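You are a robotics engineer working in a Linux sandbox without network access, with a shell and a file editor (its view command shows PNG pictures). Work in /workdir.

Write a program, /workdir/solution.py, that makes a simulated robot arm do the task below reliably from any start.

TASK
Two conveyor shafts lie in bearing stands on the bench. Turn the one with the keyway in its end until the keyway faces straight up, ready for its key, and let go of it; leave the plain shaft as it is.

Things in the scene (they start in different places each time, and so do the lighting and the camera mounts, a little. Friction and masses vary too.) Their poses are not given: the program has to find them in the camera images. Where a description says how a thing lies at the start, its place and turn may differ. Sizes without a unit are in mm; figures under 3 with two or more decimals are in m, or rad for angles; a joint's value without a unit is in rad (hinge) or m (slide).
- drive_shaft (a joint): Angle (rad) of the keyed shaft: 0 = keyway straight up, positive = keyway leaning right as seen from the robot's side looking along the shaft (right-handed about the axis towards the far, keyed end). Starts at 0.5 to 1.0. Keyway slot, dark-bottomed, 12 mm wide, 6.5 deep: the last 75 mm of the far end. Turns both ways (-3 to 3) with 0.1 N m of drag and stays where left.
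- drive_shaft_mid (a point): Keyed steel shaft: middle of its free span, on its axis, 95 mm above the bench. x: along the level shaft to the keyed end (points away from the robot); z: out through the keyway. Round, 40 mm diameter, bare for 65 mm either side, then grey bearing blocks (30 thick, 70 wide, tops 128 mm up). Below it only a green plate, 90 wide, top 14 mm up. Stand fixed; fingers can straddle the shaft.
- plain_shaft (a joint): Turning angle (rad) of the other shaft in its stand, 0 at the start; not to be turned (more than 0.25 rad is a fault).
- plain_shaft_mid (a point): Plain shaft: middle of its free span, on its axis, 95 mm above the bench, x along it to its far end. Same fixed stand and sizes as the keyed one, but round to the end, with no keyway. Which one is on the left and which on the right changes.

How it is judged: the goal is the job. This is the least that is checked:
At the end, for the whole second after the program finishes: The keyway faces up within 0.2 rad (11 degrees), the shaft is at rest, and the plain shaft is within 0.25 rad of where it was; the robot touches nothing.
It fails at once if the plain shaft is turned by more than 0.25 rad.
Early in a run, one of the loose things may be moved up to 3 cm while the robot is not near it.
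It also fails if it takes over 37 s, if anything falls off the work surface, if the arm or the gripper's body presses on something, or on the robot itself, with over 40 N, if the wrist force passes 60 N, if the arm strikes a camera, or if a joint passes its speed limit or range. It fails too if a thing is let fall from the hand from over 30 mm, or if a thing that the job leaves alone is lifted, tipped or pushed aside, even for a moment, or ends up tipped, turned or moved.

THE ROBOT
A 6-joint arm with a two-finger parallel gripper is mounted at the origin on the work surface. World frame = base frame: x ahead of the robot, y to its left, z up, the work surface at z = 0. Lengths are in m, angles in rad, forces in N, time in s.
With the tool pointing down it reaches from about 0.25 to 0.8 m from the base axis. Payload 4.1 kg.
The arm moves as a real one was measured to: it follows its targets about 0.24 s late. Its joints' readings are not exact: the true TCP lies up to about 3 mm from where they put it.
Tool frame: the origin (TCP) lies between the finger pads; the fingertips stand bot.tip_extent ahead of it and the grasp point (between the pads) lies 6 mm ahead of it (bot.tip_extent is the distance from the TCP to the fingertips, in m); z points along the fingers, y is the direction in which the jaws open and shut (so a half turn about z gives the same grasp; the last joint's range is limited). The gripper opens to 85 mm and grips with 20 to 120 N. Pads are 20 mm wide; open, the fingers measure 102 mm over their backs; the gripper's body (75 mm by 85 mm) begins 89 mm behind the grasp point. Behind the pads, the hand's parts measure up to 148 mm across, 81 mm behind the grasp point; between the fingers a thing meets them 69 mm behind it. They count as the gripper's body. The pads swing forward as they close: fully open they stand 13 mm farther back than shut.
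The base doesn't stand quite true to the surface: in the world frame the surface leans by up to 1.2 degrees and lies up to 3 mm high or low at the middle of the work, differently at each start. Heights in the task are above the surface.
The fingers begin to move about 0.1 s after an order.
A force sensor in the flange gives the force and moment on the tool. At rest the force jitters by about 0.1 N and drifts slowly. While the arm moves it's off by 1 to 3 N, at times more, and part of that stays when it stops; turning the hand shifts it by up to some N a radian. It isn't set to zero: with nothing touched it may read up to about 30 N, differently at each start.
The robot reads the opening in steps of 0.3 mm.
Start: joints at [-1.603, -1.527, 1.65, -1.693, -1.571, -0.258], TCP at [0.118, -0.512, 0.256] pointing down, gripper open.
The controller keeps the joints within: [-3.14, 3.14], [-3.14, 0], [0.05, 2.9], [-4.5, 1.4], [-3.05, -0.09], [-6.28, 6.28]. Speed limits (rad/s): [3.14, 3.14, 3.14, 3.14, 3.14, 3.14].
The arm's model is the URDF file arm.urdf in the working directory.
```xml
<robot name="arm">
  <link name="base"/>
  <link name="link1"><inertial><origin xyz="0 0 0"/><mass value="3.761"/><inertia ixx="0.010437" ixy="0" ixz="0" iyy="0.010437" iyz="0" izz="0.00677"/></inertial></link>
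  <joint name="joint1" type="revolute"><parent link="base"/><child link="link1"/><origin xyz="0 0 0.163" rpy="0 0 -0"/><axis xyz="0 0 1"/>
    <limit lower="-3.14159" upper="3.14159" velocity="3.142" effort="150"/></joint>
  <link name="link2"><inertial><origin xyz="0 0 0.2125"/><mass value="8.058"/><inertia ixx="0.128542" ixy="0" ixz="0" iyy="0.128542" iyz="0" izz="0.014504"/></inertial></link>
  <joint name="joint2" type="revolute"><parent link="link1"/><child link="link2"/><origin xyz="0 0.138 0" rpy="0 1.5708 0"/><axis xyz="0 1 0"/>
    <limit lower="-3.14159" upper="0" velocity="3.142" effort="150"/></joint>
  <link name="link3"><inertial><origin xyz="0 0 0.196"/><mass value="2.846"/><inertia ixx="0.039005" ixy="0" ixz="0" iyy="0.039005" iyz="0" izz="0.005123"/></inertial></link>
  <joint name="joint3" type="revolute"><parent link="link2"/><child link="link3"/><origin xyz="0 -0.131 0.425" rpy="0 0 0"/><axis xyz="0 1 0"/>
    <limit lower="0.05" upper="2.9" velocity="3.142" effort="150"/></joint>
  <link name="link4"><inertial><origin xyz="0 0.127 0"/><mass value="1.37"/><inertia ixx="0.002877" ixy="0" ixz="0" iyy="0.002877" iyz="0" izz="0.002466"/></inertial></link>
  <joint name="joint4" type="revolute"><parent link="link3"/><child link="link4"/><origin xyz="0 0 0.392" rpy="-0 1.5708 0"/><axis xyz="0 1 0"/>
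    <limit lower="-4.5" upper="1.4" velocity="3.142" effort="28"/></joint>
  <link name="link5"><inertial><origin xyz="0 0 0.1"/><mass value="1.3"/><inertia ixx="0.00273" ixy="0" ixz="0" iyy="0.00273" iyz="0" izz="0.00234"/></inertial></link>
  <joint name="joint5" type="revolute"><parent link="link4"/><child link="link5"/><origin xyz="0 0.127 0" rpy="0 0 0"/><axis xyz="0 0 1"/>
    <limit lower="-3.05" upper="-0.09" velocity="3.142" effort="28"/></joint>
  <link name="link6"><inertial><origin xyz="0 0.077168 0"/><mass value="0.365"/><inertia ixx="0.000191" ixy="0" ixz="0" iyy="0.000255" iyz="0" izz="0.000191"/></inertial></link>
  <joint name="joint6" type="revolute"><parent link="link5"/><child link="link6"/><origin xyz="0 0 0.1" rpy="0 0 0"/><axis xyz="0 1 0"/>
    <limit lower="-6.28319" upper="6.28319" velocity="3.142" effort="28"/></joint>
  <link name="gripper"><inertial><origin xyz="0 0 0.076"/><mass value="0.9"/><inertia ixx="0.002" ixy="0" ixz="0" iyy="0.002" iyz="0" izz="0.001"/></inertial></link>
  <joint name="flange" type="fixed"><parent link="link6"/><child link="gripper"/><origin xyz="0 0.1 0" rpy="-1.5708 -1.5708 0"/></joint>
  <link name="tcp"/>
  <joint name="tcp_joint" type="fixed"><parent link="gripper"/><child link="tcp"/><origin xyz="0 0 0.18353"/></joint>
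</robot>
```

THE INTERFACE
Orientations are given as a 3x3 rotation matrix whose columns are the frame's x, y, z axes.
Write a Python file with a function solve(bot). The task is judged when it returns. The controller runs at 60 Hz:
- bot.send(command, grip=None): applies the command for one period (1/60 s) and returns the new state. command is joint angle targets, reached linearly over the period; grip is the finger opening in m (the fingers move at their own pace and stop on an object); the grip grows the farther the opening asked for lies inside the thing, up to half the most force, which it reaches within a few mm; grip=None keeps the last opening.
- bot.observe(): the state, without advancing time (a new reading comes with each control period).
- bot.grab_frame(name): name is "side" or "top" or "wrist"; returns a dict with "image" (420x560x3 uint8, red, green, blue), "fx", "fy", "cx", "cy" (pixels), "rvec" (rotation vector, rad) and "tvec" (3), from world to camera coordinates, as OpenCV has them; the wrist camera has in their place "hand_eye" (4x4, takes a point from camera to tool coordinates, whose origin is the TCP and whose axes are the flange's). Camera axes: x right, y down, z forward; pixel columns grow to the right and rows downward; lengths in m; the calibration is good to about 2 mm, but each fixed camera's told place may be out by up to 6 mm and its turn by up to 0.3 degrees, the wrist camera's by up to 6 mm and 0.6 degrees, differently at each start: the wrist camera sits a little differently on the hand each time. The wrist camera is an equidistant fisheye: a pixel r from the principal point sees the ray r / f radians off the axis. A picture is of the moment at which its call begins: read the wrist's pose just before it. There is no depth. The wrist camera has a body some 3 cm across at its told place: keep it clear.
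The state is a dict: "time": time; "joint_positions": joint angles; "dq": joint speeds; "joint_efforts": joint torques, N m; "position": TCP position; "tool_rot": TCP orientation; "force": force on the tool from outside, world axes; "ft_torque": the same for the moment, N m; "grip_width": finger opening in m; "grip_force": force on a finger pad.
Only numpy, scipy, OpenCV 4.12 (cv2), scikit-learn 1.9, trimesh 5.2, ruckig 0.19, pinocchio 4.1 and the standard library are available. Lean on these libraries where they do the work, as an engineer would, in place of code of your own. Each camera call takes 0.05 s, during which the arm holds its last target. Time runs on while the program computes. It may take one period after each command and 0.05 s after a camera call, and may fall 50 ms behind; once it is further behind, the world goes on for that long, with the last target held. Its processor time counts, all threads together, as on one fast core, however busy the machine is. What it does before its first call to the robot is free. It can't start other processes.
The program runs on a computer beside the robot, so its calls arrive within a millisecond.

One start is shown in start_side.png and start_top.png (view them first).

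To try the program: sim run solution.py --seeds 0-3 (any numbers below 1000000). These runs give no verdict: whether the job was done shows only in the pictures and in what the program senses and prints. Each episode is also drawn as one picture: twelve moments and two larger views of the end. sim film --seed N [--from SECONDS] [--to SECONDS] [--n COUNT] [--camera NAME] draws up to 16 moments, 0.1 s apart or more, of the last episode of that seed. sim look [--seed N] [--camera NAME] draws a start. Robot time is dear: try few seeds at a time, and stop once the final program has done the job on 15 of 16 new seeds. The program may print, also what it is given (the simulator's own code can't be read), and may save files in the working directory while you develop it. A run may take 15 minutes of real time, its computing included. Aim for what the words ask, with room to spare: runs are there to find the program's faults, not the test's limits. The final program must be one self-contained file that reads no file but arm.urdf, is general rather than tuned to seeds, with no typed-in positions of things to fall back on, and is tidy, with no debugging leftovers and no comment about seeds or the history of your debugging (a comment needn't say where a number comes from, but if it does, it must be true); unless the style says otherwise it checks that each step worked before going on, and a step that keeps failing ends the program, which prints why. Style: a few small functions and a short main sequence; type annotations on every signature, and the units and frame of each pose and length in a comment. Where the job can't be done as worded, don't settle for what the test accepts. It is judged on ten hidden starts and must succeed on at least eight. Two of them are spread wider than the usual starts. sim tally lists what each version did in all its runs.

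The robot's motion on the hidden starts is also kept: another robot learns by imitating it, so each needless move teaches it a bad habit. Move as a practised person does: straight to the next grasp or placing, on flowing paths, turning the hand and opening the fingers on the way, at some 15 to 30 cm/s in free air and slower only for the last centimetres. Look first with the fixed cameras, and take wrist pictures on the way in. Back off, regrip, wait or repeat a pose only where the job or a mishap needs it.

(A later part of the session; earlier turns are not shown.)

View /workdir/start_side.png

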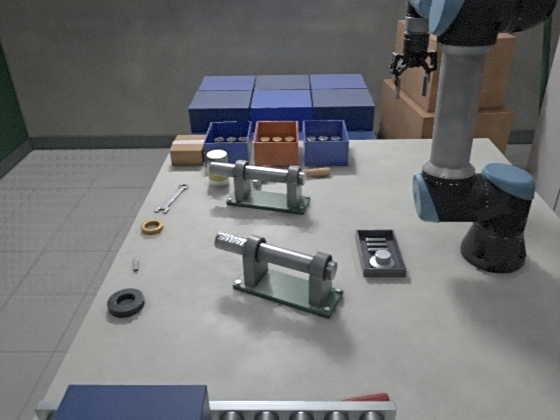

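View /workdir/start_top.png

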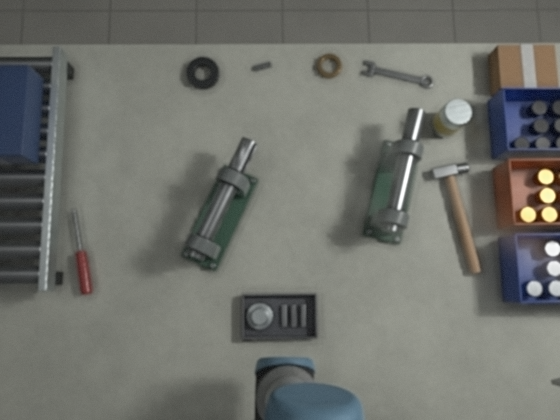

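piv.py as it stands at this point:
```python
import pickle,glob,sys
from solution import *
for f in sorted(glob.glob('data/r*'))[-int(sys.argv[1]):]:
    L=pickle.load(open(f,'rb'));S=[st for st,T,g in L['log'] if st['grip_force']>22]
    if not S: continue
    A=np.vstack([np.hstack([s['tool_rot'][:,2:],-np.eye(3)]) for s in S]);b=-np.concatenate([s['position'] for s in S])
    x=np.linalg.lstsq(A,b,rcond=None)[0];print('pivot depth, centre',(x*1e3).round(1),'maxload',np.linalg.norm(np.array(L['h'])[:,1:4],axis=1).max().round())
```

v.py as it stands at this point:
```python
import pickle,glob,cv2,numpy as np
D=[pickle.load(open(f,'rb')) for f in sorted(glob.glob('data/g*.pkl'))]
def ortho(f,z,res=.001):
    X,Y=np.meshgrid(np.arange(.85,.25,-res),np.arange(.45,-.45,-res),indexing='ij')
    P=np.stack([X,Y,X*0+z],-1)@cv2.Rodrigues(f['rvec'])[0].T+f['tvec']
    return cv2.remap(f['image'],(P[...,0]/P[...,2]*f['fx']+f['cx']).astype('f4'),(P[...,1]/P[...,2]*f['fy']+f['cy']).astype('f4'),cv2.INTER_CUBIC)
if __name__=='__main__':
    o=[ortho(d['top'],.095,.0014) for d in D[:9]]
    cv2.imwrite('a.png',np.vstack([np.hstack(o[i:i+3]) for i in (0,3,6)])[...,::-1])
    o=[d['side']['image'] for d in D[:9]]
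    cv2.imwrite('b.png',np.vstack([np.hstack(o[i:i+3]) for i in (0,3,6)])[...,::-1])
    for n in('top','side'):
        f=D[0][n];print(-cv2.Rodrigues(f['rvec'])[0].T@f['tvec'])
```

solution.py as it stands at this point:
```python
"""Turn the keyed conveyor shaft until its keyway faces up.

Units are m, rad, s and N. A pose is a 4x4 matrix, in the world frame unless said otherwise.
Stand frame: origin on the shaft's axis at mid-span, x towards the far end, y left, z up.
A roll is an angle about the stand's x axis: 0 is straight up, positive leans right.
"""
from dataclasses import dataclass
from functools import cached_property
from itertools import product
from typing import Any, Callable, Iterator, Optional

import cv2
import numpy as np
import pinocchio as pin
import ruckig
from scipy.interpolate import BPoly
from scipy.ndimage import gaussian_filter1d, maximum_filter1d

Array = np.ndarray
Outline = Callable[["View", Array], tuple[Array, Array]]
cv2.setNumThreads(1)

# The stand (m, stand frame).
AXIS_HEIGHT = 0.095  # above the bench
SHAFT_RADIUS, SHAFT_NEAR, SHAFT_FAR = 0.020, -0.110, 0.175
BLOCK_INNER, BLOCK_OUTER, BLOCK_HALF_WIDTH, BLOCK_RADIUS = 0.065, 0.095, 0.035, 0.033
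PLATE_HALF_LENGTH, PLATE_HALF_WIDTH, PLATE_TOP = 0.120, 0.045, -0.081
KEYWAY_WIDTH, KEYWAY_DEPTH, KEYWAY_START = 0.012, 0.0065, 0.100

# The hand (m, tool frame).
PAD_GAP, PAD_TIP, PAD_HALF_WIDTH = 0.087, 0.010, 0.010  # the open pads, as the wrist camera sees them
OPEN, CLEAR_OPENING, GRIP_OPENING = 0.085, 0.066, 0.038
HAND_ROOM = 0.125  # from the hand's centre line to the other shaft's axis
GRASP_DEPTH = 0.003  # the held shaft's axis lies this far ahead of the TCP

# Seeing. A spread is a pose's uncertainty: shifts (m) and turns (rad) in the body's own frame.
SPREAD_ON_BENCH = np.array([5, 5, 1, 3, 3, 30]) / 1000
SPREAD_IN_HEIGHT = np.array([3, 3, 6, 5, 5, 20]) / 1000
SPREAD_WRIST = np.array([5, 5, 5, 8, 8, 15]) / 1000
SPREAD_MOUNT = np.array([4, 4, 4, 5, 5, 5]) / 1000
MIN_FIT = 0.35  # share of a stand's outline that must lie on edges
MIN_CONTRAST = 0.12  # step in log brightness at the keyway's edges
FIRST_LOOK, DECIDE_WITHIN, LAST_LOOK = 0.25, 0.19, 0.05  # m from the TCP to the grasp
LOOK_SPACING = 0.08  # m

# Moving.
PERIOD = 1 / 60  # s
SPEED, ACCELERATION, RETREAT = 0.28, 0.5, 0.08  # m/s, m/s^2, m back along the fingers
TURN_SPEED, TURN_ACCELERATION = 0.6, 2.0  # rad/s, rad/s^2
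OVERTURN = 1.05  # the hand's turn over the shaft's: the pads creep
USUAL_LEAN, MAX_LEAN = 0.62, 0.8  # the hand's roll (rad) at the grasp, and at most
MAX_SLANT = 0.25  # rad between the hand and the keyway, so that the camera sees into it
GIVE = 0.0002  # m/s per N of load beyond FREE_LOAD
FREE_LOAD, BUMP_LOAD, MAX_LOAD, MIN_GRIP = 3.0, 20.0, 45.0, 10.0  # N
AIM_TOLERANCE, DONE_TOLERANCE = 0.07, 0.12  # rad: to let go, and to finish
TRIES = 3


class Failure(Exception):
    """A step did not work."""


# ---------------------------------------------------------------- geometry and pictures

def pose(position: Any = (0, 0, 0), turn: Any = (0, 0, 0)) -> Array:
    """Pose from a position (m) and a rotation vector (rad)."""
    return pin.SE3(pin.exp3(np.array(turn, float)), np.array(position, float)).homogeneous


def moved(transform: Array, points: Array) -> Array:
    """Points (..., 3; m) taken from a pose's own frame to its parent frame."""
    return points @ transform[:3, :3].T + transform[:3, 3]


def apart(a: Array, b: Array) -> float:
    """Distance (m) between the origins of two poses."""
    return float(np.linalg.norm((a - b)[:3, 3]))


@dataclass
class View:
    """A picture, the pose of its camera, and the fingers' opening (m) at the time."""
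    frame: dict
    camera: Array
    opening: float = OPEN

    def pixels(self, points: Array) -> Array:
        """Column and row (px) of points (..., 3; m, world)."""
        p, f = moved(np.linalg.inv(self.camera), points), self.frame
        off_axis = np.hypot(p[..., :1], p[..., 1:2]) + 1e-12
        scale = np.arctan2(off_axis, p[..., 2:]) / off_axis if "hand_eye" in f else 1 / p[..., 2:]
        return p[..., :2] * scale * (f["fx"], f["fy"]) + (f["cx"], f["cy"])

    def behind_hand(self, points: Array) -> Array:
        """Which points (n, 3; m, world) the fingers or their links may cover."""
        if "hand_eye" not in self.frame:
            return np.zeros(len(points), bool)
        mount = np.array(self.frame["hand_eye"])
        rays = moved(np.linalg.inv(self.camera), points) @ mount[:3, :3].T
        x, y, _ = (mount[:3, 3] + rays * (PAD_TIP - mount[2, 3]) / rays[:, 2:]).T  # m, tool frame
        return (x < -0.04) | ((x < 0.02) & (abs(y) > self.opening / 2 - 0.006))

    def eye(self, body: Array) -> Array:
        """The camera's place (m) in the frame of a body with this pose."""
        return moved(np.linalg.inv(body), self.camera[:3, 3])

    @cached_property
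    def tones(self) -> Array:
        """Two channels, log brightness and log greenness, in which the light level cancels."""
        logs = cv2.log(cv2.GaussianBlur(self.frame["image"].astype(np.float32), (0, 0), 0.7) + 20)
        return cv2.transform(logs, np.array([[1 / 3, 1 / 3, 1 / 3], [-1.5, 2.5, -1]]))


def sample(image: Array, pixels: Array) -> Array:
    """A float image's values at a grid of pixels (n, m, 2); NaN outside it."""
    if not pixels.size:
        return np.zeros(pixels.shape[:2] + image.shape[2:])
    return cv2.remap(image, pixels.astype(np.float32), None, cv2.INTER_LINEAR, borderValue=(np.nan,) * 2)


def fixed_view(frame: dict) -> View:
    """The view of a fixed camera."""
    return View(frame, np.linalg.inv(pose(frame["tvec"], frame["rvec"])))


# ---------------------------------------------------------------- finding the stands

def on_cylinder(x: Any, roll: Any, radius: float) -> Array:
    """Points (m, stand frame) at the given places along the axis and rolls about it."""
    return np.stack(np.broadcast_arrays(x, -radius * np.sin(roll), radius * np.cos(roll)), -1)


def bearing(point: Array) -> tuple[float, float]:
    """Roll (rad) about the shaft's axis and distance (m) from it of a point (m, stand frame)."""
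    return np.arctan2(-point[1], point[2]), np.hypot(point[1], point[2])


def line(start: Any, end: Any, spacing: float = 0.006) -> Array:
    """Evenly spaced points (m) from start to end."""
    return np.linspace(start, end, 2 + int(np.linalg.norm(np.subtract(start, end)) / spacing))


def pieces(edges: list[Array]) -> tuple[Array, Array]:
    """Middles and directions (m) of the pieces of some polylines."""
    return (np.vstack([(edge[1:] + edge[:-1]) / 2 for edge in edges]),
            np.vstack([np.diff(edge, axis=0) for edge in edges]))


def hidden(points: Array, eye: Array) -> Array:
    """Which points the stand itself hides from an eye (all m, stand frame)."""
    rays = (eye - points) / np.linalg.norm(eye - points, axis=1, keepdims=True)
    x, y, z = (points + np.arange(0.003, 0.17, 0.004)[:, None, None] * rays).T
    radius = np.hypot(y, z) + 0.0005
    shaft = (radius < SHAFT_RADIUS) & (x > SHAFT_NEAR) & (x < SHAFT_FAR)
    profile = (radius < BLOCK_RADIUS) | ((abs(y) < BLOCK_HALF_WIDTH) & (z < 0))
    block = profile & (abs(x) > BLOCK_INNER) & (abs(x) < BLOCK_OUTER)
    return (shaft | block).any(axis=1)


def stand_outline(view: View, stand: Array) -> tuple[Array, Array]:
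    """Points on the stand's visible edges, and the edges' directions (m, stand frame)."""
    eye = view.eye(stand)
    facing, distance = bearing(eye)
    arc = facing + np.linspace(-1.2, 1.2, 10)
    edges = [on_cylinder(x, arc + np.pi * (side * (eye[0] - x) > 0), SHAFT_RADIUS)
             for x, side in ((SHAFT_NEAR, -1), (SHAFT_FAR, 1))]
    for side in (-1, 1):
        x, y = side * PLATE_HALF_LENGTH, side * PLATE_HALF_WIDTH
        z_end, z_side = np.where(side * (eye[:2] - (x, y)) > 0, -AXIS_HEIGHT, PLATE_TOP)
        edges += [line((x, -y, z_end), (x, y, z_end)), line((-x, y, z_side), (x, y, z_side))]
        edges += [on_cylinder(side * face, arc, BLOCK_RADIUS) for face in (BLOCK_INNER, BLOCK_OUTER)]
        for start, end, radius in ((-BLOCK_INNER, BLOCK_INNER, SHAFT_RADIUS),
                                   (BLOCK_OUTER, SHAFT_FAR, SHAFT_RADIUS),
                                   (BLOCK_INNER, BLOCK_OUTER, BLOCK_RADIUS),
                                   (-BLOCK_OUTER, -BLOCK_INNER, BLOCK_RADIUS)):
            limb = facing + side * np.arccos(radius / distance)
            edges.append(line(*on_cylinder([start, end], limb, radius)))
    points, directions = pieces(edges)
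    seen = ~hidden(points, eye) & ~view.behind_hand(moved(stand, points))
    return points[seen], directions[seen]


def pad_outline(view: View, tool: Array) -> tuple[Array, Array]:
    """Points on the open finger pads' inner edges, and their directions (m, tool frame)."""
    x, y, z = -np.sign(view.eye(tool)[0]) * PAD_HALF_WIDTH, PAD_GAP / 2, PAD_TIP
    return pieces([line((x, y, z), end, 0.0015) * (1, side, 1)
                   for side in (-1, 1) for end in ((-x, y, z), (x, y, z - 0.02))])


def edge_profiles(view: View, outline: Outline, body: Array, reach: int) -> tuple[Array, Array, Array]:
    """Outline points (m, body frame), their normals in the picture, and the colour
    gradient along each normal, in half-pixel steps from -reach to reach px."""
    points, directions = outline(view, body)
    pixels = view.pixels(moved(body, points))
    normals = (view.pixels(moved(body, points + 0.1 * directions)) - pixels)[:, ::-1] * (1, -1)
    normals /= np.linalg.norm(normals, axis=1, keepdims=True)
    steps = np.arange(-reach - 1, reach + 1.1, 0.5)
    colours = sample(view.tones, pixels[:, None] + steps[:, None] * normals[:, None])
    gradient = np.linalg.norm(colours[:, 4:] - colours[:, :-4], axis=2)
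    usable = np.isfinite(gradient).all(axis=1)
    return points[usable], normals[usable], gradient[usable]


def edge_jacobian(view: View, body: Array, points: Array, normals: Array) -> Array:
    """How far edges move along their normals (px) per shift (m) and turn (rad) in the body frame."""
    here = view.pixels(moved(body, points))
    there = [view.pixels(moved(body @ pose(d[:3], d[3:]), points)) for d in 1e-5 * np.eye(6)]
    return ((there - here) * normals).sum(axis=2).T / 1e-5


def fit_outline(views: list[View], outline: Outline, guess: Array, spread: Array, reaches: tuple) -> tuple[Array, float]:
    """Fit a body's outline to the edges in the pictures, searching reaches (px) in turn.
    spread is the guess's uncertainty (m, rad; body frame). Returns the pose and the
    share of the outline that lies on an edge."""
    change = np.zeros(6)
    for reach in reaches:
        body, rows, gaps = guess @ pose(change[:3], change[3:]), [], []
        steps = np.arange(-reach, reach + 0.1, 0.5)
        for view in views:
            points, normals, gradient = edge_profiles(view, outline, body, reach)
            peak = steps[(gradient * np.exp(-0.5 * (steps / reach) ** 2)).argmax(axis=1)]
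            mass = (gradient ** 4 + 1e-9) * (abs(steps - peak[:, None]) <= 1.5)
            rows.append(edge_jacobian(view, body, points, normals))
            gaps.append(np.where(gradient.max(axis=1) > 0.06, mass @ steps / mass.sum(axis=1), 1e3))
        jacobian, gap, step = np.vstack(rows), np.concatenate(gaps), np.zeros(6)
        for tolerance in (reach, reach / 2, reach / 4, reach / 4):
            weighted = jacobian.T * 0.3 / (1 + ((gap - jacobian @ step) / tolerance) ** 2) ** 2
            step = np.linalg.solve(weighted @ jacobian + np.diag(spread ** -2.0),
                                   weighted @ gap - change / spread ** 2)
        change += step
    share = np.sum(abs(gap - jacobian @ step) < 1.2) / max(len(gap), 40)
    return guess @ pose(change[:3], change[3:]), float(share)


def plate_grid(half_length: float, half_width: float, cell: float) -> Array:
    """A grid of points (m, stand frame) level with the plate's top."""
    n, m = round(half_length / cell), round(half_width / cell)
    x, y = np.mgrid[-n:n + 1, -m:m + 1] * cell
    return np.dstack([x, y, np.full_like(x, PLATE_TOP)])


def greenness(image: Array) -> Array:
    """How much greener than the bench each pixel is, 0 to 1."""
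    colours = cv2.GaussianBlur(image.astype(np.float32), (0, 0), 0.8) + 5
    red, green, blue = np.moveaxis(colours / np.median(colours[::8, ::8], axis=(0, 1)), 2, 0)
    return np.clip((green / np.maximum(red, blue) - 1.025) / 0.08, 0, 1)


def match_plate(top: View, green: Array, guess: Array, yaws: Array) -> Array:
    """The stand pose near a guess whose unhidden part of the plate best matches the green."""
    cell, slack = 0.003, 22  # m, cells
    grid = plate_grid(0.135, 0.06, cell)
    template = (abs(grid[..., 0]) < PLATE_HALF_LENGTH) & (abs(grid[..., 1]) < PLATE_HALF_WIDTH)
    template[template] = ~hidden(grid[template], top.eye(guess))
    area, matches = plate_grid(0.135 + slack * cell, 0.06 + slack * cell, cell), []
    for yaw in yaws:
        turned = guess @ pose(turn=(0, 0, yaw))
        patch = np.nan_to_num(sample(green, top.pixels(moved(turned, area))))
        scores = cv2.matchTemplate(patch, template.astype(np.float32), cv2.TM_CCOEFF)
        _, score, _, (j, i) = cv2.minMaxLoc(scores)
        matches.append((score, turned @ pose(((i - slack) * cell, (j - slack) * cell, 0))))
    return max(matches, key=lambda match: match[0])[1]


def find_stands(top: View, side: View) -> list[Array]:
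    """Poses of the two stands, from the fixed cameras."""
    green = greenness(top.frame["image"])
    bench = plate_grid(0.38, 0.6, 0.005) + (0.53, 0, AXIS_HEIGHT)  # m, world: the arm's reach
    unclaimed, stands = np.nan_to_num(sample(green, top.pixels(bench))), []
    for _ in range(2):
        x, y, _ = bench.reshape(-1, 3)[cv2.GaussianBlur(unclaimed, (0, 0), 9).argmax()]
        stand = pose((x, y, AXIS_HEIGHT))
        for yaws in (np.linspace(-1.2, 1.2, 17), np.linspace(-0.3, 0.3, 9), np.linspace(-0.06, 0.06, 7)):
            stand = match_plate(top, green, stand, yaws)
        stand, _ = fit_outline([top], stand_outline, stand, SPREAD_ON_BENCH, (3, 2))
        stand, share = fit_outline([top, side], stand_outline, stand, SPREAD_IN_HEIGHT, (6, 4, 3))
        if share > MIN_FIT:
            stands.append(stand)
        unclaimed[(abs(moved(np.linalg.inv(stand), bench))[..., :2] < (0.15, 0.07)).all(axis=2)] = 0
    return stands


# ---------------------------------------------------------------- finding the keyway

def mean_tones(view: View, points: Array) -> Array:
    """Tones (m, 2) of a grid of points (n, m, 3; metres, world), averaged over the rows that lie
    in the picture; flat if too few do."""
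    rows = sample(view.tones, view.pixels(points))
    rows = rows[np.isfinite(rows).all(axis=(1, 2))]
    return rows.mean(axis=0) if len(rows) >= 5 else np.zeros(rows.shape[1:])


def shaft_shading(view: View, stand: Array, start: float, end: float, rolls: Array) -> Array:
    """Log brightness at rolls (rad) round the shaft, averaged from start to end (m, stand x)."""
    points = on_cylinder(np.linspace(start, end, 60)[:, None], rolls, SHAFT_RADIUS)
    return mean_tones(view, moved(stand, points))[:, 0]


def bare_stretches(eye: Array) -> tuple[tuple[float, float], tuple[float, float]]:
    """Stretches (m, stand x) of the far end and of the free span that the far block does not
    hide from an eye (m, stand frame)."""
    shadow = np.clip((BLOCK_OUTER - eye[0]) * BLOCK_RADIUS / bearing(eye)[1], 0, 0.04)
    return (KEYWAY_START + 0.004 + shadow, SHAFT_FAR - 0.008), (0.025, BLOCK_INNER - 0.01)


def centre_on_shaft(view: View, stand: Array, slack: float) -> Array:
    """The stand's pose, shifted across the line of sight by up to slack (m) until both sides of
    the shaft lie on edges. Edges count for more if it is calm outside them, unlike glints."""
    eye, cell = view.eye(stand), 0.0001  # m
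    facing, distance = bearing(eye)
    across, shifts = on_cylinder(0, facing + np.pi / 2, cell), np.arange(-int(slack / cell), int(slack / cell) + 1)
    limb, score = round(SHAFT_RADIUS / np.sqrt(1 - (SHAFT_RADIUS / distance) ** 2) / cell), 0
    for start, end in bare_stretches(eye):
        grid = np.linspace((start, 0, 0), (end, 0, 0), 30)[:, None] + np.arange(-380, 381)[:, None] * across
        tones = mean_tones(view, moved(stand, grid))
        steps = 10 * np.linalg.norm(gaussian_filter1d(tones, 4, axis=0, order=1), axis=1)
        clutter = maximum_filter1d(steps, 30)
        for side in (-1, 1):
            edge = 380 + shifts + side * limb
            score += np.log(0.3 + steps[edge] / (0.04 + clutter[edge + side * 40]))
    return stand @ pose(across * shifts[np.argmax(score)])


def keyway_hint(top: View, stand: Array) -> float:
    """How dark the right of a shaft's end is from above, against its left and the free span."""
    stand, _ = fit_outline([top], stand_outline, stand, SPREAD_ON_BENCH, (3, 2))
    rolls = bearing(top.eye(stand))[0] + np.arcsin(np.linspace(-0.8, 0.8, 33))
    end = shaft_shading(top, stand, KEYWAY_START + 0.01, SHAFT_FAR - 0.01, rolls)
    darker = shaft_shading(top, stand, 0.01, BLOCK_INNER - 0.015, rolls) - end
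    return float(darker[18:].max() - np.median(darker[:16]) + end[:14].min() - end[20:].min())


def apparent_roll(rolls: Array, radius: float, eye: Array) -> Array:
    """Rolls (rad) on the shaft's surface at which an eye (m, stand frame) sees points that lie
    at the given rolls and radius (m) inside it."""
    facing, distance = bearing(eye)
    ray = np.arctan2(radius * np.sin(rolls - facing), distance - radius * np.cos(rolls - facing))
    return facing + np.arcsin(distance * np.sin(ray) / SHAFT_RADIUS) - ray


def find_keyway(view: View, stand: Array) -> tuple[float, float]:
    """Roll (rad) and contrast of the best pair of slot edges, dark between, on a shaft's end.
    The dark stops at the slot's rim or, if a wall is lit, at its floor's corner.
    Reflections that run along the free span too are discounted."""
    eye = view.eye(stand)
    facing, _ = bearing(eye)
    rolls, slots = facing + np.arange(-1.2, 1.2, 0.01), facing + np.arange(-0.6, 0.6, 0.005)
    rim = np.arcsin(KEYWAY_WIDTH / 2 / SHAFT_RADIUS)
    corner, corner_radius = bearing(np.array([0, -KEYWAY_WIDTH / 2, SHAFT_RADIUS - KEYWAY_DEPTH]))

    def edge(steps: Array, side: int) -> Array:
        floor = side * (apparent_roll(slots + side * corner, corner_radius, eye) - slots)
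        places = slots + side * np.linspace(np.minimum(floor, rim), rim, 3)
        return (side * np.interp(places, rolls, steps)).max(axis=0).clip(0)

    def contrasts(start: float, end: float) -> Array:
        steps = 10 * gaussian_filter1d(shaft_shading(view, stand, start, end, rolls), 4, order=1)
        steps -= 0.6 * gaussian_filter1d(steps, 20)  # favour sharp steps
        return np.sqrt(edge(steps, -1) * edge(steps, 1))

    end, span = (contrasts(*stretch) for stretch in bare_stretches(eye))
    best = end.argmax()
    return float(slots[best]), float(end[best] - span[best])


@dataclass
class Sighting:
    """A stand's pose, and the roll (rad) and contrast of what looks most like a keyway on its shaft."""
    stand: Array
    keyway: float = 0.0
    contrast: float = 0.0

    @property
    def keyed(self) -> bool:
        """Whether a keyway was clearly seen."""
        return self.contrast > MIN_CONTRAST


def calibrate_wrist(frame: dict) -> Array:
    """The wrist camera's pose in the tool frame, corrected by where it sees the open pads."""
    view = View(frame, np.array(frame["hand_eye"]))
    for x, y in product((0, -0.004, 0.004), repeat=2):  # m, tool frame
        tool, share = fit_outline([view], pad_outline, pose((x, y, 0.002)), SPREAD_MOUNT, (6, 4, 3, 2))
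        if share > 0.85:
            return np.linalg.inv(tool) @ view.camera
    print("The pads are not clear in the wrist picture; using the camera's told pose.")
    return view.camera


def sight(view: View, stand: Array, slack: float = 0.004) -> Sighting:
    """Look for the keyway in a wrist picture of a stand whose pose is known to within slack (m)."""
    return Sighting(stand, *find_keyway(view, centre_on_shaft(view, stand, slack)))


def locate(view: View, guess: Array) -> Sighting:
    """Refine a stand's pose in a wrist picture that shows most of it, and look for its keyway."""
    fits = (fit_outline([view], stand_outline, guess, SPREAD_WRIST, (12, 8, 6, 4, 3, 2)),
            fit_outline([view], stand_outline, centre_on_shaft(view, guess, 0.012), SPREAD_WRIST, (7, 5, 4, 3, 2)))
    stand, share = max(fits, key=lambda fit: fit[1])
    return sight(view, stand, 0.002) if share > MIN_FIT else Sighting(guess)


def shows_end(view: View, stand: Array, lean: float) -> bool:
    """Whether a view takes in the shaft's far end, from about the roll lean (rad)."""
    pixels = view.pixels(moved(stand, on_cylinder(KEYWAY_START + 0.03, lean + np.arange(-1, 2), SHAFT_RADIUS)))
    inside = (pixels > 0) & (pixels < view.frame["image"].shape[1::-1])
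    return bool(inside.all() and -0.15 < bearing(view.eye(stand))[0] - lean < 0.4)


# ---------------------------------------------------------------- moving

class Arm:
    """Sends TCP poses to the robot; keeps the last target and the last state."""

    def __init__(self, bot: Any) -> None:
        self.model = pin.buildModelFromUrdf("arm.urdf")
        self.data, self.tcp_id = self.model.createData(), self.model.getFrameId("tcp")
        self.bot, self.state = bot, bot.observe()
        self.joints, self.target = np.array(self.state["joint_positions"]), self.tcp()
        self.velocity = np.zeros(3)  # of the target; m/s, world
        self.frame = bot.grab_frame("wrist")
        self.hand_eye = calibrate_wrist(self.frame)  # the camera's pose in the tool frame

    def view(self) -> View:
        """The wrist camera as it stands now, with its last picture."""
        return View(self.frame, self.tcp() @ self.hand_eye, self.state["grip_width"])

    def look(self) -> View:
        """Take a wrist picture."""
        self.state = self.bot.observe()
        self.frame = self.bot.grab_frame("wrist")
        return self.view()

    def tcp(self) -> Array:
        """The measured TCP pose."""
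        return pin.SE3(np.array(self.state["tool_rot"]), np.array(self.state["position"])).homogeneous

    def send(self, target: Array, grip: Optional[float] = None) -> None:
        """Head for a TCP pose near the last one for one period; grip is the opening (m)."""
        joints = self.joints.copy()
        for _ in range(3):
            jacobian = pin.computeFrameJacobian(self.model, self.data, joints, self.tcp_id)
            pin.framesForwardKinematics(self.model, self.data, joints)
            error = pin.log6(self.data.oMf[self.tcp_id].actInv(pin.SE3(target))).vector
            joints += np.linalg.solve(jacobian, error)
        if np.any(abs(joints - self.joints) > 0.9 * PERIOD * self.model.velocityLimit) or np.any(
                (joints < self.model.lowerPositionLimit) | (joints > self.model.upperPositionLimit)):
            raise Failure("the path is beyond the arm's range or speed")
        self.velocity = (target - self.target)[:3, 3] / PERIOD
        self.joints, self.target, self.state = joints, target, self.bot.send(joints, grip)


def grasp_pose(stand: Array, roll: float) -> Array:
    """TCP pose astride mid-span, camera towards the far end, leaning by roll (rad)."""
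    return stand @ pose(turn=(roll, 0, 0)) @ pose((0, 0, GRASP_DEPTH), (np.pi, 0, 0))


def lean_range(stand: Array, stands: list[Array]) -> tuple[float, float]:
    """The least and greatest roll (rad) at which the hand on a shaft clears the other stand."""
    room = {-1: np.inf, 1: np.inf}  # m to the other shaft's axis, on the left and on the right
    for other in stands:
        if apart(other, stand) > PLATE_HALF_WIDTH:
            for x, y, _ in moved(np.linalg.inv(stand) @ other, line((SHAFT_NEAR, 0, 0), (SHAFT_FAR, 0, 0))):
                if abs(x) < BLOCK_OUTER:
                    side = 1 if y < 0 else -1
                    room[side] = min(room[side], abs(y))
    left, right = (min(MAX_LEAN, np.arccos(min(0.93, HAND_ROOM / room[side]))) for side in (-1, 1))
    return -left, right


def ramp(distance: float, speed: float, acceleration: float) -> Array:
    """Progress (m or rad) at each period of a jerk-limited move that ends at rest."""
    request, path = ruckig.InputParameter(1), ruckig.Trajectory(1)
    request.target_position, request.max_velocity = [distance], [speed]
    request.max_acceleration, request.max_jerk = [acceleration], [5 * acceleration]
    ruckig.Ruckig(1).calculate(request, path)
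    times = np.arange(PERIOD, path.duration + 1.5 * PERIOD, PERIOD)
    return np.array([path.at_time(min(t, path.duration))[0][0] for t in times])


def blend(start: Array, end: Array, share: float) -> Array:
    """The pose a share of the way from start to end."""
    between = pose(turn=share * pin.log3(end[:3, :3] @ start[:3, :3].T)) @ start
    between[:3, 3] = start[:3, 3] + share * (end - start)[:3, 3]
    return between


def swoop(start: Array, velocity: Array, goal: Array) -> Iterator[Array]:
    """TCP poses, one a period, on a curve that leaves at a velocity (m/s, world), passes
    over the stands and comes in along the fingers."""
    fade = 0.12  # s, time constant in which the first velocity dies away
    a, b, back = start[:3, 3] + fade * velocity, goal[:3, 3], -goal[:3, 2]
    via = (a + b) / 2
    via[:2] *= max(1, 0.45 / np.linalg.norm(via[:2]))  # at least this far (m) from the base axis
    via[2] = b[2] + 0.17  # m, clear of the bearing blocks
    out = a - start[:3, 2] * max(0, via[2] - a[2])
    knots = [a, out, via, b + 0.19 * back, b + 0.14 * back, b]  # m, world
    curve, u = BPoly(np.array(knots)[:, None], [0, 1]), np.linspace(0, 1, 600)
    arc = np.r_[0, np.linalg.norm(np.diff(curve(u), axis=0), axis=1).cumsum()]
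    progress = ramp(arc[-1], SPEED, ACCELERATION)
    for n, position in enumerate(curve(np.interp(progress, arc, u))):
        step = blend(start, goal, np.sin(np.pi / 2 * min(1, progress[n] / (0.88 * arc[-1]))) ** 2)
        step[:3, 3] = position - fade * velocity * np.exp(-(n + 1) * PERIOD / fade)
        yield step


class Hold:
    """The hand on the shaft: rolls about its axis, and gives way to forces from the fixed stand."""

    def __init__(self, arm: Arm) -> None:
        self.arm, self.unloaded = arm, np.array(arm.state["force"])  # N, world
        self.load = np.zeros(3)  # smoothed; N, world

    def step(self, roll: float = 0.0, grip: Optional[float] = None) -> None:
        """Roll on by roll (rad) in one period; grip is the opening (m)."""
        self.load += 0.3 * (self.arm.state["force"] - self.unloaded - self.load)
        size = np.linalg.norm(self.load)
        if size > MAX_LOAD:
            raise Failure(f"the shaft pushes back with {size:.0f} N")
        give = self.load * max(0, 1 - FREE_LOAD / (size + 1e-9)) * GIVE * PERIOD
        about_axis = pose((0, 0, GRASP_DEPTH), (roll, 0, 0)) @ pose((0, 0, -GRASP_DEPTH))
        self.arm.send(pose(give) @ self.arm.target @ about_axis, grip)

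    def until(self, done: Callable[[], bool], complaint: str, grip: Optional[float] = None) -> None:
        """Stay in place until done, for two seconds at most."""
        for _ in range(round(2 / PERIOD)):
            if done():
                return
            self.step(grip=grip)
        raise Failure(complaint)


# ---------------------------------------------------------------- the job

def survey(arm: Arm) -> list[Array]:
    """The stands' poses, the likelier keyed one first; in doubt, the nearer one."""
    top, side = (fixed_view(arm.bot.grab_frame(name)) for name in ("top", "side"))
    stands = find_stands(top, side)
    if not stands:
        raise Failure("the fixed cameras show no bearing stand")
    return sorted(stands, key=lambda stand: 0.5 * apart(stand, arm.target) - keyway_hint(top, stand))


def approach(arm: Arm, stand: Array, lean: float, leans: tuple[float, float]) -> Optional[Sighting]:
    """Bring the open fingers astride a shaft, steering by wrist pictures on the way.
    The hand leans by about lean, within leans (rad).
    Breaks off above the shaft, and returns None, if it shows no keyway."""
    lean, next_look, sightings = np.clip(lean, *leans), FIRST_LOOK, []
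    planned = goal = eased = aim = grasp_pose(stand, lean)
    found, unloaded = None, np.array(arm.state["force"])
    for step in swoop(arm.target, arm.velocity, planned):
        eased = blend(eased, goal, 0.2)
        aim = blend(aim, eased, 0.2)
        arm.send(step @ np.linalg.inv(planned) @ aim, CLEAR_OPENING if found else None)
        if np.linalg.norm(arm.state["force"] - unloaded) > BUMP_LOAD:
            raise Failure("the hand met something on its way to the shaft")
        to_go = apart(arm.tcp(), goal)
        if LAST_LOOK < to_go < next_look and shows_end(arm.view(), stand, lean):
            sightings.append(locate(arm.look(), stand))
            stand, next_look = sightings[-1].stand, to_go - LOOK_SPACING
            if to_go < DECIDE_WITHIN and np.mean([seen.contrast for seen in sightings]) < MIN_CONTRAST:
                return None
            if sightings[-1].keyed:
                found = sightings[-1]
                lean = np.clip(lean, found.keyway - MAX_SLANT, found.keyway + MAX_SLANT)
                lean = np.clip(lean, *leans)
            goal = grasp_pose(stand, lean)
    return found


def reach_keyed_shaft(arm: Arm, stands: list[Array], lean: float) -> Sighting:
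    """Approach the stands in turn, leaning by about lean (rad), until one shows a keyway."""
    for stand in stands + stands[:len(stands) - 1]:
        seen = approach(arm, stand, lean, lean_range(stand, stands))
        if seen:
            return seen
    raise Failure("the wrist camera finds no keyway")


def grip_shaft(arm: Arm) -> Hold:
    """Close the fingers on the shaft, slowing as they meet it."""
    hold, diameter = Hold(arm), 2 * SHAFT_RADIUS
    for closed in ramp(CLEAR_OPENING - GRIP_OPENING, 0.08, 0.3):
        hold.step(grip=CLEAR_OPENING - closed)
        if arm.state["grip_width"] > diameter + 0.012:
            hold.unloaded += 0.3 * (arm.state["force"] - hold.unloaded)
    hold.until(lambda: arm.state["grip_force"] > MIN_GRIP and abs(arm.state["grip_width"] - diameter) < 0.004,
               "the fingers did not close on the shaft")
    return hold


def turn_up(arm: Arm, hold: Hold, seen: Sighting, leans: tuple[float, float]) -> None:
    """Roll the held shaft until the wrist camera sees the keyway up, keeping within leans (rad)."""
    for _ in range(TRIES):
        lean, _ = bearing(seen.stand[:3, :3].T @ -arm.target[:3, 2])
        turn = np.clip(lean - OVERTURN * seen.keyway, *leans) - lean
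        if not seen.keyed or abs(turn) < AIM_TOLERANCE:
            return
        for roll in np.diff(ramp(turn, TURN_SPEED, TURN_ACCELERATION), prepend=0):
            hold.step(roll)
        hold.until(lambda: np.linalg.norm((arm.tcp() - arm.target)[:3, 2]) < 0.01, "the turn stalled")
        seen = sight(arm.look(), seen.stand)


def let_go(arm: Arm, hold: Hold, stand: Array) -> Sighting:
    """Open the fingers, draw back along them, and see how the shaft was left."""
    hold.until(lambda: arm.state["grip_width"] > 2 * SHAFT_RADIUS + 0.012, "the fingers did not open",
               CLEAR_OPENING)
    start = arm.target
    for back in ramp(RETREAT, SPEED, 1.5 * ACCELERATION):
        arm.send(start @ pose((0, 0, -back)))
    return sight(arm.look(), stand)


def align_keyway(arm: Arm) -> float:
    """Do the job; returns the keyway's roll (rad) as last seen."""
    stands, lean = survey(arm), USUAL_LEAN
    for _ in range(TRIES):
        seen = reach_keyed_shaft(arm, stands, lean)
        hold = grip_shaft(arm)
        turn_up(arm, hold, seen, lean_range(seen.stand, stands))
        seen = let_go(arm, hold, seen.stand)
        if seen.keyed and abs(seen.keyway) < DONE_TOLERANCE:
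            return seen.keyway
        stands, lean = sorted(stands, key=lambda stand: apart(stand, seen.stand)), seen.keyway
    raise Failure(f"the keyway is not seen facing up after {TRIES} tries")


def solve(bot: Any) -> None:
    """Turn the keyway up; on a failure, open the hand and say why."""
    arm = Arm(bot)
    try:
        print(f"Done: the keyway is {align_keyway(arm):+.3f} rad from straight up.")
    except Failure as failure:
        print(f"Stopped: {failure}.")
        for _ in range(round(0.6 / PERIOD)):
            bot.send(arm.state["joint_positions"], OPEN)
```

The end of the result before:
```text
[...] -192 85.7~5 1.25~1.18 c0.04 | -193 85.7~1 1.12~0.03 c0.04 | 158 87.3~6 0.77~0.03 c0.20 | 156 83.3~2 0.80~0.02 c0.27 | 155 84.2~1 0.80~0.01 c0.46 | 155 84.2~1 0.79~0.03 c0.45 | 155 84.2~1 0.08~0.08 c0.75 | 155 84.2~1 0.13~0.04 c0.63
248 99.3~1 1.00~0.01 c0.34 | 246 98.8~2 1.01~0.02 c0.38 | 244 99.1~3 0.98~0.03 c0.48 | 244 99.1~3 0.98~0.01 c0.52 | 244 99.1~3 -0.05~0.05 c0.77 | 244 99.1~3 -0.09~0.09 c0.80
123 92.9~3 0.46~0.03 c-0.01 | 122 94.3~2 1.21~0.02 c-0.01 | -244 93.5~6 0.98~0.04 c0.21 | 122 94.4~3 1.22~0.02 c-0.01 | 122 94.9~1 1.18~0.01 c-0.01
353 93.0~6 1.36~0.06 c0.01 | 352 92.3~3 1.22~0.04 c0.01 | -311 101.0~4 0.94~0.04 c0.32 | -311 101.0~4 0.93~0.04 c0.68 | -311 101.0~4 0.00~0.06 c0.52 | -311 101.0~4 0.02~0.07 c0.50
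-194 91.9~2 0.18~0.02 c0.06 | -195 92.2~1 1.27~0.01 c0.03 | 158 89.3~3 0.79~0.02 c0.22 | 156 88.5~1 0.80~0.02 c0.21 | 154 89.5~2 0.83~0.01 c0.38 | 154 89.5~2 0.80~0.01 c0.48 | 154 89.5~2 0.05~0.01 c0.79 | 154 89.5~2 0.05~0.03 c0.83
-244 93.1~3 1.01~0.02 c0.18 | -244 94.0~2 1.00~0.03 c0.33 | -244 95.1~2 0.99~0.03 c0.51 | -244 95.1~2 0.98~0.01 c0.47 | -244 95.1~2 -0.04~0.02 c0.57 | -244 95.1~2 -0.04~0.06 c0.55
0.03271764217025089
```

```bash
cd /workdir; python - <<'E'
s=open('solution.py').read()
i=s.index("            sightings.append(locate");j=s.index("                lean = np.clip(lean, found")
s=s[:i]+'''            seen = locate(arm.look(), stand)
            stand, next_look = seen.stand, to_go - LOOK_SPACING
            contrasts.append(seen.contrast)
            if to_go < DECIDE_WITHIN and not seen.keyed and np.mean(contrasts) < MIN_CONTRAST:
                return None
            if seen.keyed:
                found = seen
'''+s[j:]
s=s.replace("next_look, sightings =","next_look, contrasts =")
open('solution.py','w').write(s)
E
cat solution.py tail.py > dev.py; cp dev.py wrong.py; cat >> wrong.py <<'E'
_sv=survey
def survey(a): return _sv(a)[::-1]
E
(sim run dev.py --seeds 0; sim run wrong.py --seeds 13; sim run dev.py --seeds 20-25) | grep -v drawn | sed 's/peaks.*limit)//'; python piv.py 8
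```

```text
seed 0: ran (10.27 s, 0.08 s of it while the program computed)
  : {'wrist_N': 9.48, 'joint_speed': 0.2}
  printed:
     look t3.28 [553.7 247.6  99. ] roll 1.010 c 0.34
     look t3.63 [553.4 245.2  99.2] roll 1.010 c 0.38
     look t4.00 [553.7 244.3  98.9] roll 0.988 c 0.47
     look t7.77 [554.  241.7  99.9] roll 0.011 c 0.67
     look t8.92 [554.  241.4 100. ] roll -0.010 c 0.80
    Done: the keyway is -0.010 rad from straight up.
     maxload [3.7 6.8 7.9] grip 28.0 give [ 0.4 -1.6  0.4]
1 run
seed 13: ran (11.95 s, 0.08 s of it while the program computed)
  : {'wrist_N': 21.11, 'joint_speed': 0.27}
  printed:
     look t2.98 [599.3 134.7 103.8] roll 1.415 c -0.00
     look t3.35 [600.8 135.  100.1] roll 1.294 c -0.01
     look t5.55 [ 447.3 -244.6   94.4] roll 0.970 c 0.21
     look t9.43 [ 447.4 -244.    94.3] roll -0.025 c 0.53
     look t10.60 [ 447.4 -244.2   94.3] roll -0.039 c 0.54
    Done: the keyway is -0.039 rad from straight up.
     maxload [ 8.6 12.3 12. ] grip 27.0 give [0.4 0.5 1.3]
1 run
seed 20: ran (8.77 s, 0.09 s of it while the program computed)
  : {'wrist_N': 12.67, 'joint_speed': 0.27}
  printed:
     look t2.52 [ 573.7 -201.   100.5] roll 0.716 c 0.33
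     look t2.92 [ 574.5 -201.8  102. ] roll 0.722 c 0.46
     look t6.26 [ 574.4 -201.7  101.9] roll -0.012 c 0.59
     look t7.42 [ 574.3 -201.2  101.9] roll 0.018 c 0.52
    Done: the keyway is +0.018 rad from straight up.
     maxload [5.9 7.  8.6] grip 26.0 give [-0.3  0.6  0.8]
seed 21: ran (9.92 s, 0.09 s of it while the program computed)
  : {'wrist_N': 23.46, 'joint_speed': 0.27}
  printed:
     look t3.14 [589.  181.5  92.1] roll 0.824 c 0.32
     look t3.49 [588.4 180.5  93.2] roll 0.812 c 0.46
     look t3.84 [588.2 179.9  94.6] roll 0.824 c 0.69
     look t7.41 [588.9 180.8  94.3] roll 0.036 c 0.86
     look t8.57 [588.5 180.2  94.5] roll 0.015 c 0.79
    Done: the keyway is +0.015 rad from straight up.
     maxload [ 9.2 10.2 20.6] grip 27.0 give [0.4 0.6 1.8]
seed 22: ran (9.16 s, 0.07 s of it while the program computed)
  : {'wrist_N': 9.49, 'joint_speed': 0.2}
  printed:
     look t2.69 [621.2 -78.5  92.3] roll 0.760 c 0.35
     look t3.08 [620.9 -79.2  93.5] roll 0.768 c 0.45
     look t6.64 [620.9 -79.1  93.7] roll 0.024 c 0.95
     look t7.81 [620.9 -79.4  93.7] roll 0.008 c 0.92
    Done: the keyway is +0.008 rad from straight up.
     maxload [4.5 5.  6.9] grip 27.0 give [ 0.2 -0.5  0.8]
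seed 23: ran (10.04 s, 0.09 s of it while the program computed)
  : {'wrist_N': 15.9, 'joint_speed': 0.21}
  printed:
     look t3.46 [594.8 292.3  93.8] roll 0.707 c 0.38
     look t3.83 [594.4 290.9  94.6] roll 0.720 c 0.35
     look t4.17 [594.5 289.6  96.5] roll 0.718 c 0.46
     look t7.53 [594.5 289.6  96.5] roll 0.040 c 0.97
     look t8.69 [594.3 288.8  96.6] roll 0.025 c 0.89
    Done: the keyway is +0.025 rad from straight up.
     maxload [ 6.2  7.7 13.1] grip 27.0 give [-0.1  0.6  1.2]
seed 24: ran (8.97 s, 0.08 s of it while the program computed)
  : {'wrist_N': 4.92, 'joint_speed': 0.4}
  printed:
     look t2.65 [ 636.1 -223.6   99.4] roll 0.034 c 0.03
     look t4.35 [445.  121.   92.5] roll 1.103 c 0.01
     look t4.78 [447.3 119.4  91.1] roll 1.130 c 0.02
    Stopped: the wrist camera finds no keyway.
seed 25: ran (9.52 s, 0.07 s of it while the program computed)
  : {'wrist_N': 16.48, 'joint_speed': 0.24}
  printed:
     look t3.19 [571.7 229.5  92.8] roll 0.579 c 0.39
     look t3.56 [570.6 227.8  92.6] roll 0.574 c 0.50
     look t3.91 [570.  225.7  93.9] roll 0.579 c 0.61
     look t7.01 [569.9 225.5  94. ] roll -0.001 c 0.63
     look t8.18 [570.  225.8  94. ] roll -0.005 c 0.53
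    Done: the keyway is -0.005 rad from straight up.
     maxload [ 6.5  5.4 14.8] grip 27.0 give [-0.1 -0.1  1.2]
6 run
pivot depth, centre [  1.  553.9 242.8 101. ] maxload 9.0
pivot depth, centre [   2.9  447.4 -243.9   95.4] maxload 15.0
pivot depth, centre [   4.4  574.2 -201.3  100.9] maxload 11.0
pivot depth, centre [  4.1 594.7 290.3  96.6] maxload 14.0
pivot depth, centre [  2.4 620.9 -79.4  94.6] maxload 8.0
pivot depth, centre [  4.4 588.9 180.7  94.8] maxload 23.0
pivot depth, centre [  3.5 570.1 226.   94.3] maxload 16.0
```

```bash
cd /workdir; python - <<'E'
import pickle,glob
from solution import *
F=sorted(glob.glob('/workdir/data/r*'));o=[]
for f in F[-7:]:
  L=pickle.load(open(f,'rb'))
  if 'h' in L and f!=F[-7]: continue
  fr,c,s,r=L['looks'][0];v=View(fr,c);im=cv2.warpAffine(fr['image'],np.array([[3,0,-350.],[0,3,0]]),(900,1000),flags=cv2.INTER_CUBIC);print(f,v.eye(s))
  for p in v.pixels(moved(s,stand_outline(v,s)[0])): cv2.circle(im,tuple(np.round(3*p-(350,0)).astype(int)),1,(255,0,0),-1)
  o.append(im)
cv2.imwrite('b.png',np.hstack(o)[...,::-1])
from v import D
for i in (13,24): print([s[:3,3] for s in find_stands(fixed_view(D[i]['top']),fixed_view(D[i]['side']))])
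E
```

View /workdir/b.png

```text
/workdir/data/r1799217030.856.pkl [ 0.04311597 -0.29854967  0.27862592]
/workdir/data/r1799217071.661.pkl [-0.01493372 -0.1842303   0.26975539]
[array([ 0.4538579 , -0.23664685,  0.10190778]), array([0.60375418, 0.12936133, 0.10314313])]
[array([ 0.63331906, -0.21743815,  0.1053881 ]), array([0.44077962, 0.12338354, 0.1032536 ])]
```

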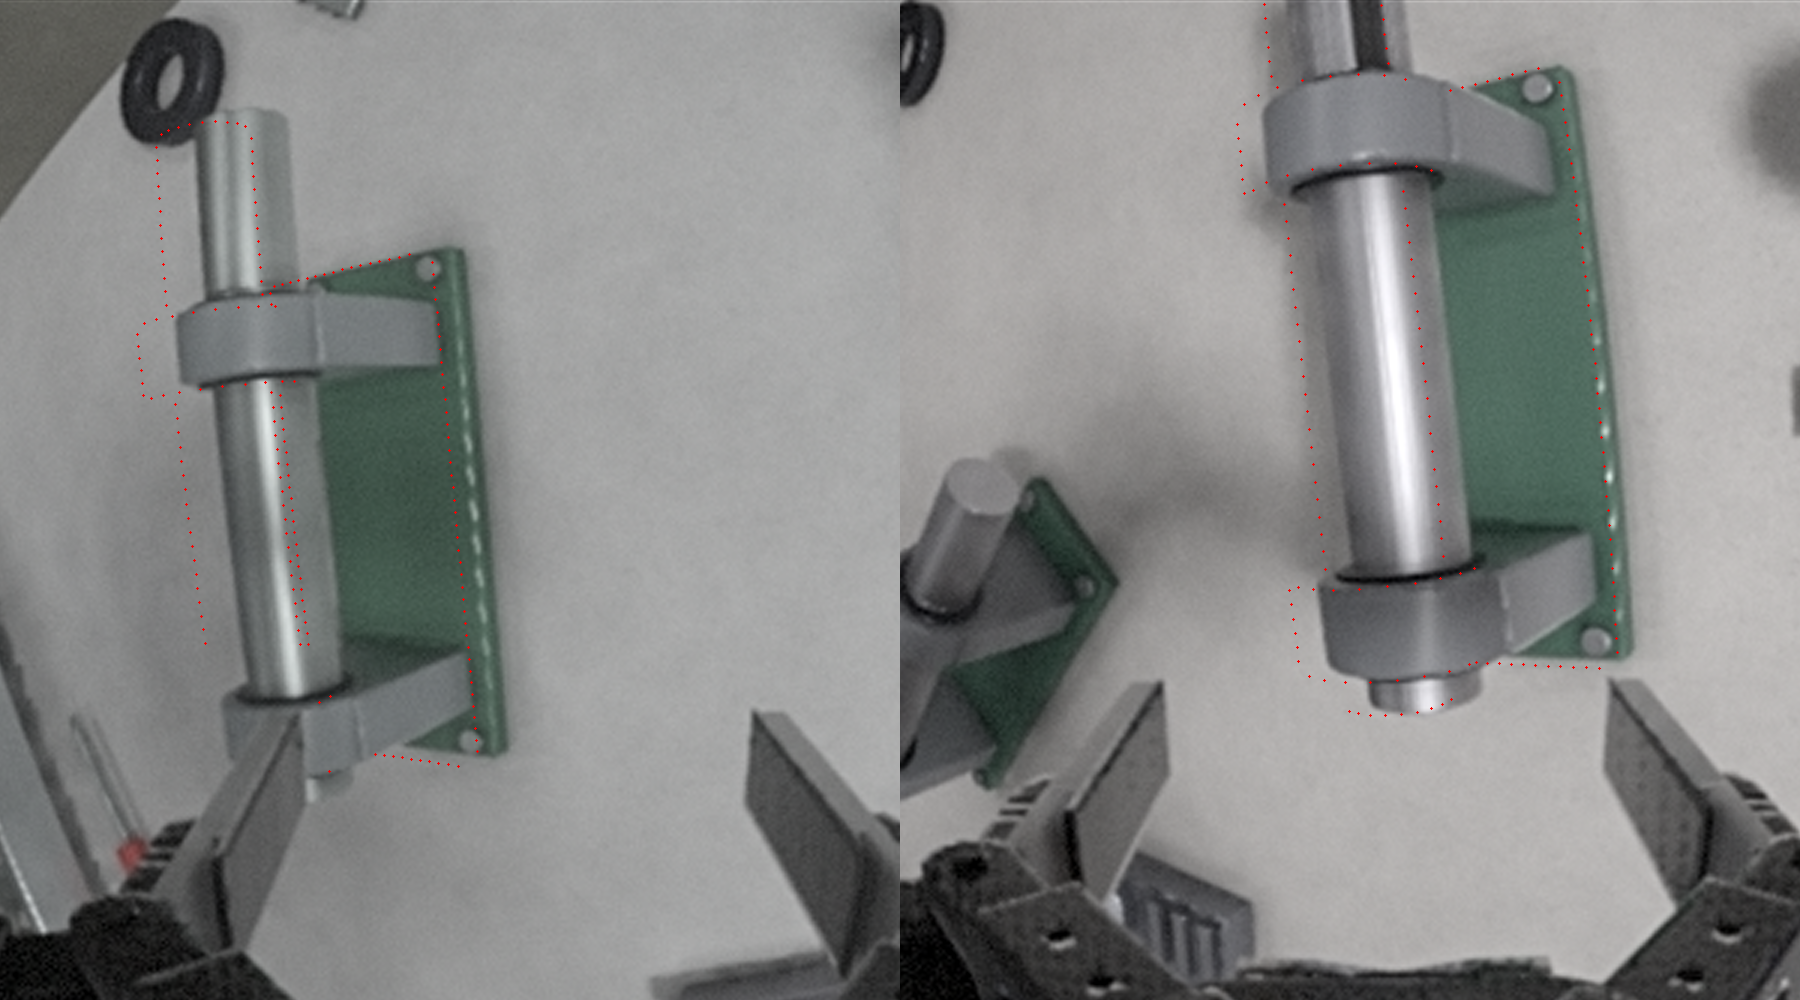

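```bash
cd /workdir; python - <<'E'
s=open('solution.py').read()
def between(a,b,new):
    global s
    i=s.index(a);j=s.index(b,i);s=s[:i]+new+s[j:]
def rep(a,b):
    global s
    assert a in s,a
    s=s.replace(a,b)
between("    across, shifts = on_cyl","    return stand @ pose(across",'''    across = on_cylinder(0, facing + np.pi / 2, cell)
    limb, most = round(SHAFT_RADIUS / np.sqrt(1 - (SHAFT_RADIUS / distance) ** 2) / cell), round(slack / cell)
    shifts, middle, score = np.arange(-most, most + 1), most + limb + 60, 0
    for start, end in bare_stretches(eye):
        axis = np.linspace((start, 0, 0), (end, 0, 0), 30)[:, None]
        tones = mean_tones(view, moved(stand, axis + np.arange(-middle, middle + 1)[:, None] * across))
        steps = 10 * np.linalg.norm(gaussian_filter1d(tones, 4, axis=0, order=1), axis=1)
        clutter = maximum_filter1d(steps, 30)
        for side in (-1, 1):
            edge = middle + shifts + side * limb
            score += np.log(0.3 + steps[edge] / (0.04 + clutter[edge + side * 40]))
''')
between("def locate","def shows_end",'''def locate(view: View, guess: Array) -> Optional[Array]:
    """A stand's pose from a wrist picture that shows most of it; None if its outline won't fit."""
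    across = on_cylinder(0, bearing(view.eye(guess))[0] + np.pi / 2, 0.009)  # m, stand frame
    fits = []
    for start in [centre_on_shaft(view, guess, 0.022)] + [guess @ pose(n * across) for n in (0, 1, -1, 2, -2)]:
        rough, _ = fit_outline([view], stand_outline, start, SPREAD_WRIST, (10, 7, 5))
        fits.append(fit_outline([view], stand_outline, rough, SPREAD_WRIST, (4, 3, 2)))
        if fits[-1][1] > GOOD_FIT:
            break
    stand, share = max(fits, key=lambda fit: fit[1])
    return stand if share > MIN_WRIST_FIT else None


''')
rep("MIN_FIT = 0.35  # share of a stand's outline that must lie on edges","MIN_FIT, MIN_WRIST_FIT, GOOD_FIT = 0.35, 0.6, 0.8  # share of a stand's outline that lies on edges")
between("        if LAST_LOOK < to_go","    return found",'''        if not (LAST_LOOK < to_go < next_look and shows_end(arm.view(), stand, lean)):
            continue
        view = arm.look()
        located = locate(view, stand)
        if located is None:
            next_look = to_go - LOOK_SPACING / 2
            if not found and next_look < COMMIT_WITHIN:
                return None
            continue
        stand, seen, next_look = located, sight(view, located, 0.002), to_go - LOOK_SPACING
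        contrasts.append(seen.contrast)
        if seen.keyed:
            found = seen
            lean = np.clip(np.clip(lean, seen.keyway - MAX_SLANT, seen.keyway + MAX_SLANT), *leans)
        elif to_go < DECIDE_WITHIN and np.mean(contrasts) < MIN_CONTRAST:
            return None
        goal = grasp_pose(stand, lean)
''')
rep("FIRST_LOOK, DECIDE_WITHIN, LAST_LOOK = 0.25, 0.19, 0.05","FIRST_LOOK, DECIDE_WITHIN, COMMIT_WITHIN, LAST_LOOK = 0.25, 0.19, 0.09, 0.05")
open('solution.py','w').write(s)
E
cat > t10.py <<'E'
import pickle,glob,sys,time
from solution import *
rng=np.random.default_rng(0);tt=[]
for f in sorted(glob.glob('data/r*'))[-int(sys.argv[1]):]:
    L=pickle.load(open(f,'rb'));out=[]
    for fr,c,s,r in L['looks']:
        v=View(fr,c);fa,d=bearing(v.eye(s))
        if d<.19:break
        s0=locate(v,s);o=[];n=0
        for rep in range(8):
            t=time.process_time();p=locate(v,s0@pose(rng.uniform(-13,13,3)/1e3,rng.uniform(-.015,.015,3)));tt.append(time.process_time()-t)
            if p is None:n+=1;continue
            g=sight(v,p,.002);o.append([*p[1:3,3]*1e3,g.keyway,g.contrast])
        e=np.ptp(o,axis=0);o=np.array(o);out.append('n%d ~%.0f %.2f~%.2f c%.2f..%.2f'%(n,max(e[:2]),np.median(o[:,2]),e[2],o[:,3].min(),o[:,3].max()))
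    print(' | '.join(out))
print(np.mean(tt),max(tt))
E
OMP_NUM_THREADS=1 python t10.py 13
```

```text
n0 ~2 1.00~0.02 c0.34..0.34 | n0 ~1 0.99~0.02 c0.38..0.38 | n0 ~1 0.97~0.02 c0.40..0.47
n0 ~15 0.46~0.31 c-0.02..-0.01 | n0 ~1 1.20~0.01 c-0.01..-0.01 | n0 ~3 0.97~0.05 c0.20..0.21 | n0 ~1 1.22~0.02 c-0.01..-0.01 | n0 ~1 1.19~0.01 c-0.01..-0.01
n0 ~4 1.39~0.04 c0.01..0.01 | n0 ~1 1.20~0.01 c0.01..0.01 | n0 ~5 0.93~0.04 c0.31..0.33
n0 ~1 0.17~0.02 c0.06..0.06 | n0 ~1 1.26~0.01 c0.03..0.03 | n0 ~7 0.79~0.11 c0.21..0.23 | n0 ~3 0.80~0.01 c0.21..0.21 | n0 ~8 0.83~0.01 c0.26..0.38
n0 ~1 1.00~0.01 c0.19..0.19 | n0 ~1 1.00~0.01 c0.33..0.33 | n0 ~1 1.00~0.03 c0.50..0.51
n0 ~2 1.00~0.02 c0.34..0.34 | n0 ~1 0.99~0.02 c0.38..0.38 | n1 ~2 0.97~0.02 c0.40..0.47
n0 ~3 0.46~0.02 c-0.01..-0.01 | n0 ~0 1.19~0.01 c-0.01..-0.01 | n0 ~3 0.97~0.05 c0.21..0.22
n0 ~1 0.73~0.02 c0.33..0.33 | n0 ~4 0.72~0.02 c0.40..0.46
n0 ~3 0.71~0.03 c0.37..0.38 | n0 ~4 0.71~0.02 c0.31..0.35 | n0 ~4 0.72~0.01 c0.35..0.46
n0 ~1 0.76~0.01 c0.35..0.36 | n0 ~1 0.77~0.02 c0.45..0.46
n0 ~2 0.84~0.03 c0.33..0.33 | n0 ~1 0.82~0.00 c0.47..0.47 | n0 ~9 0.84~0.02 c0.56..0.69
n0 ~1 0.92~0.01 c0.39..0.39 | n0 ~5 1.10~0.04 c0.01..0.01 | n0 ~4 1.11~0.04 c0.02..0.02
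n0 ~3 0.59~0.03 c0.39..0.39 | n0 ~1 0.56~0.01 c0.50..0.50 | n0 ~6 0.58~0.03 c0.52..0.62
0.0330662354512195 0.1324180600000009
```

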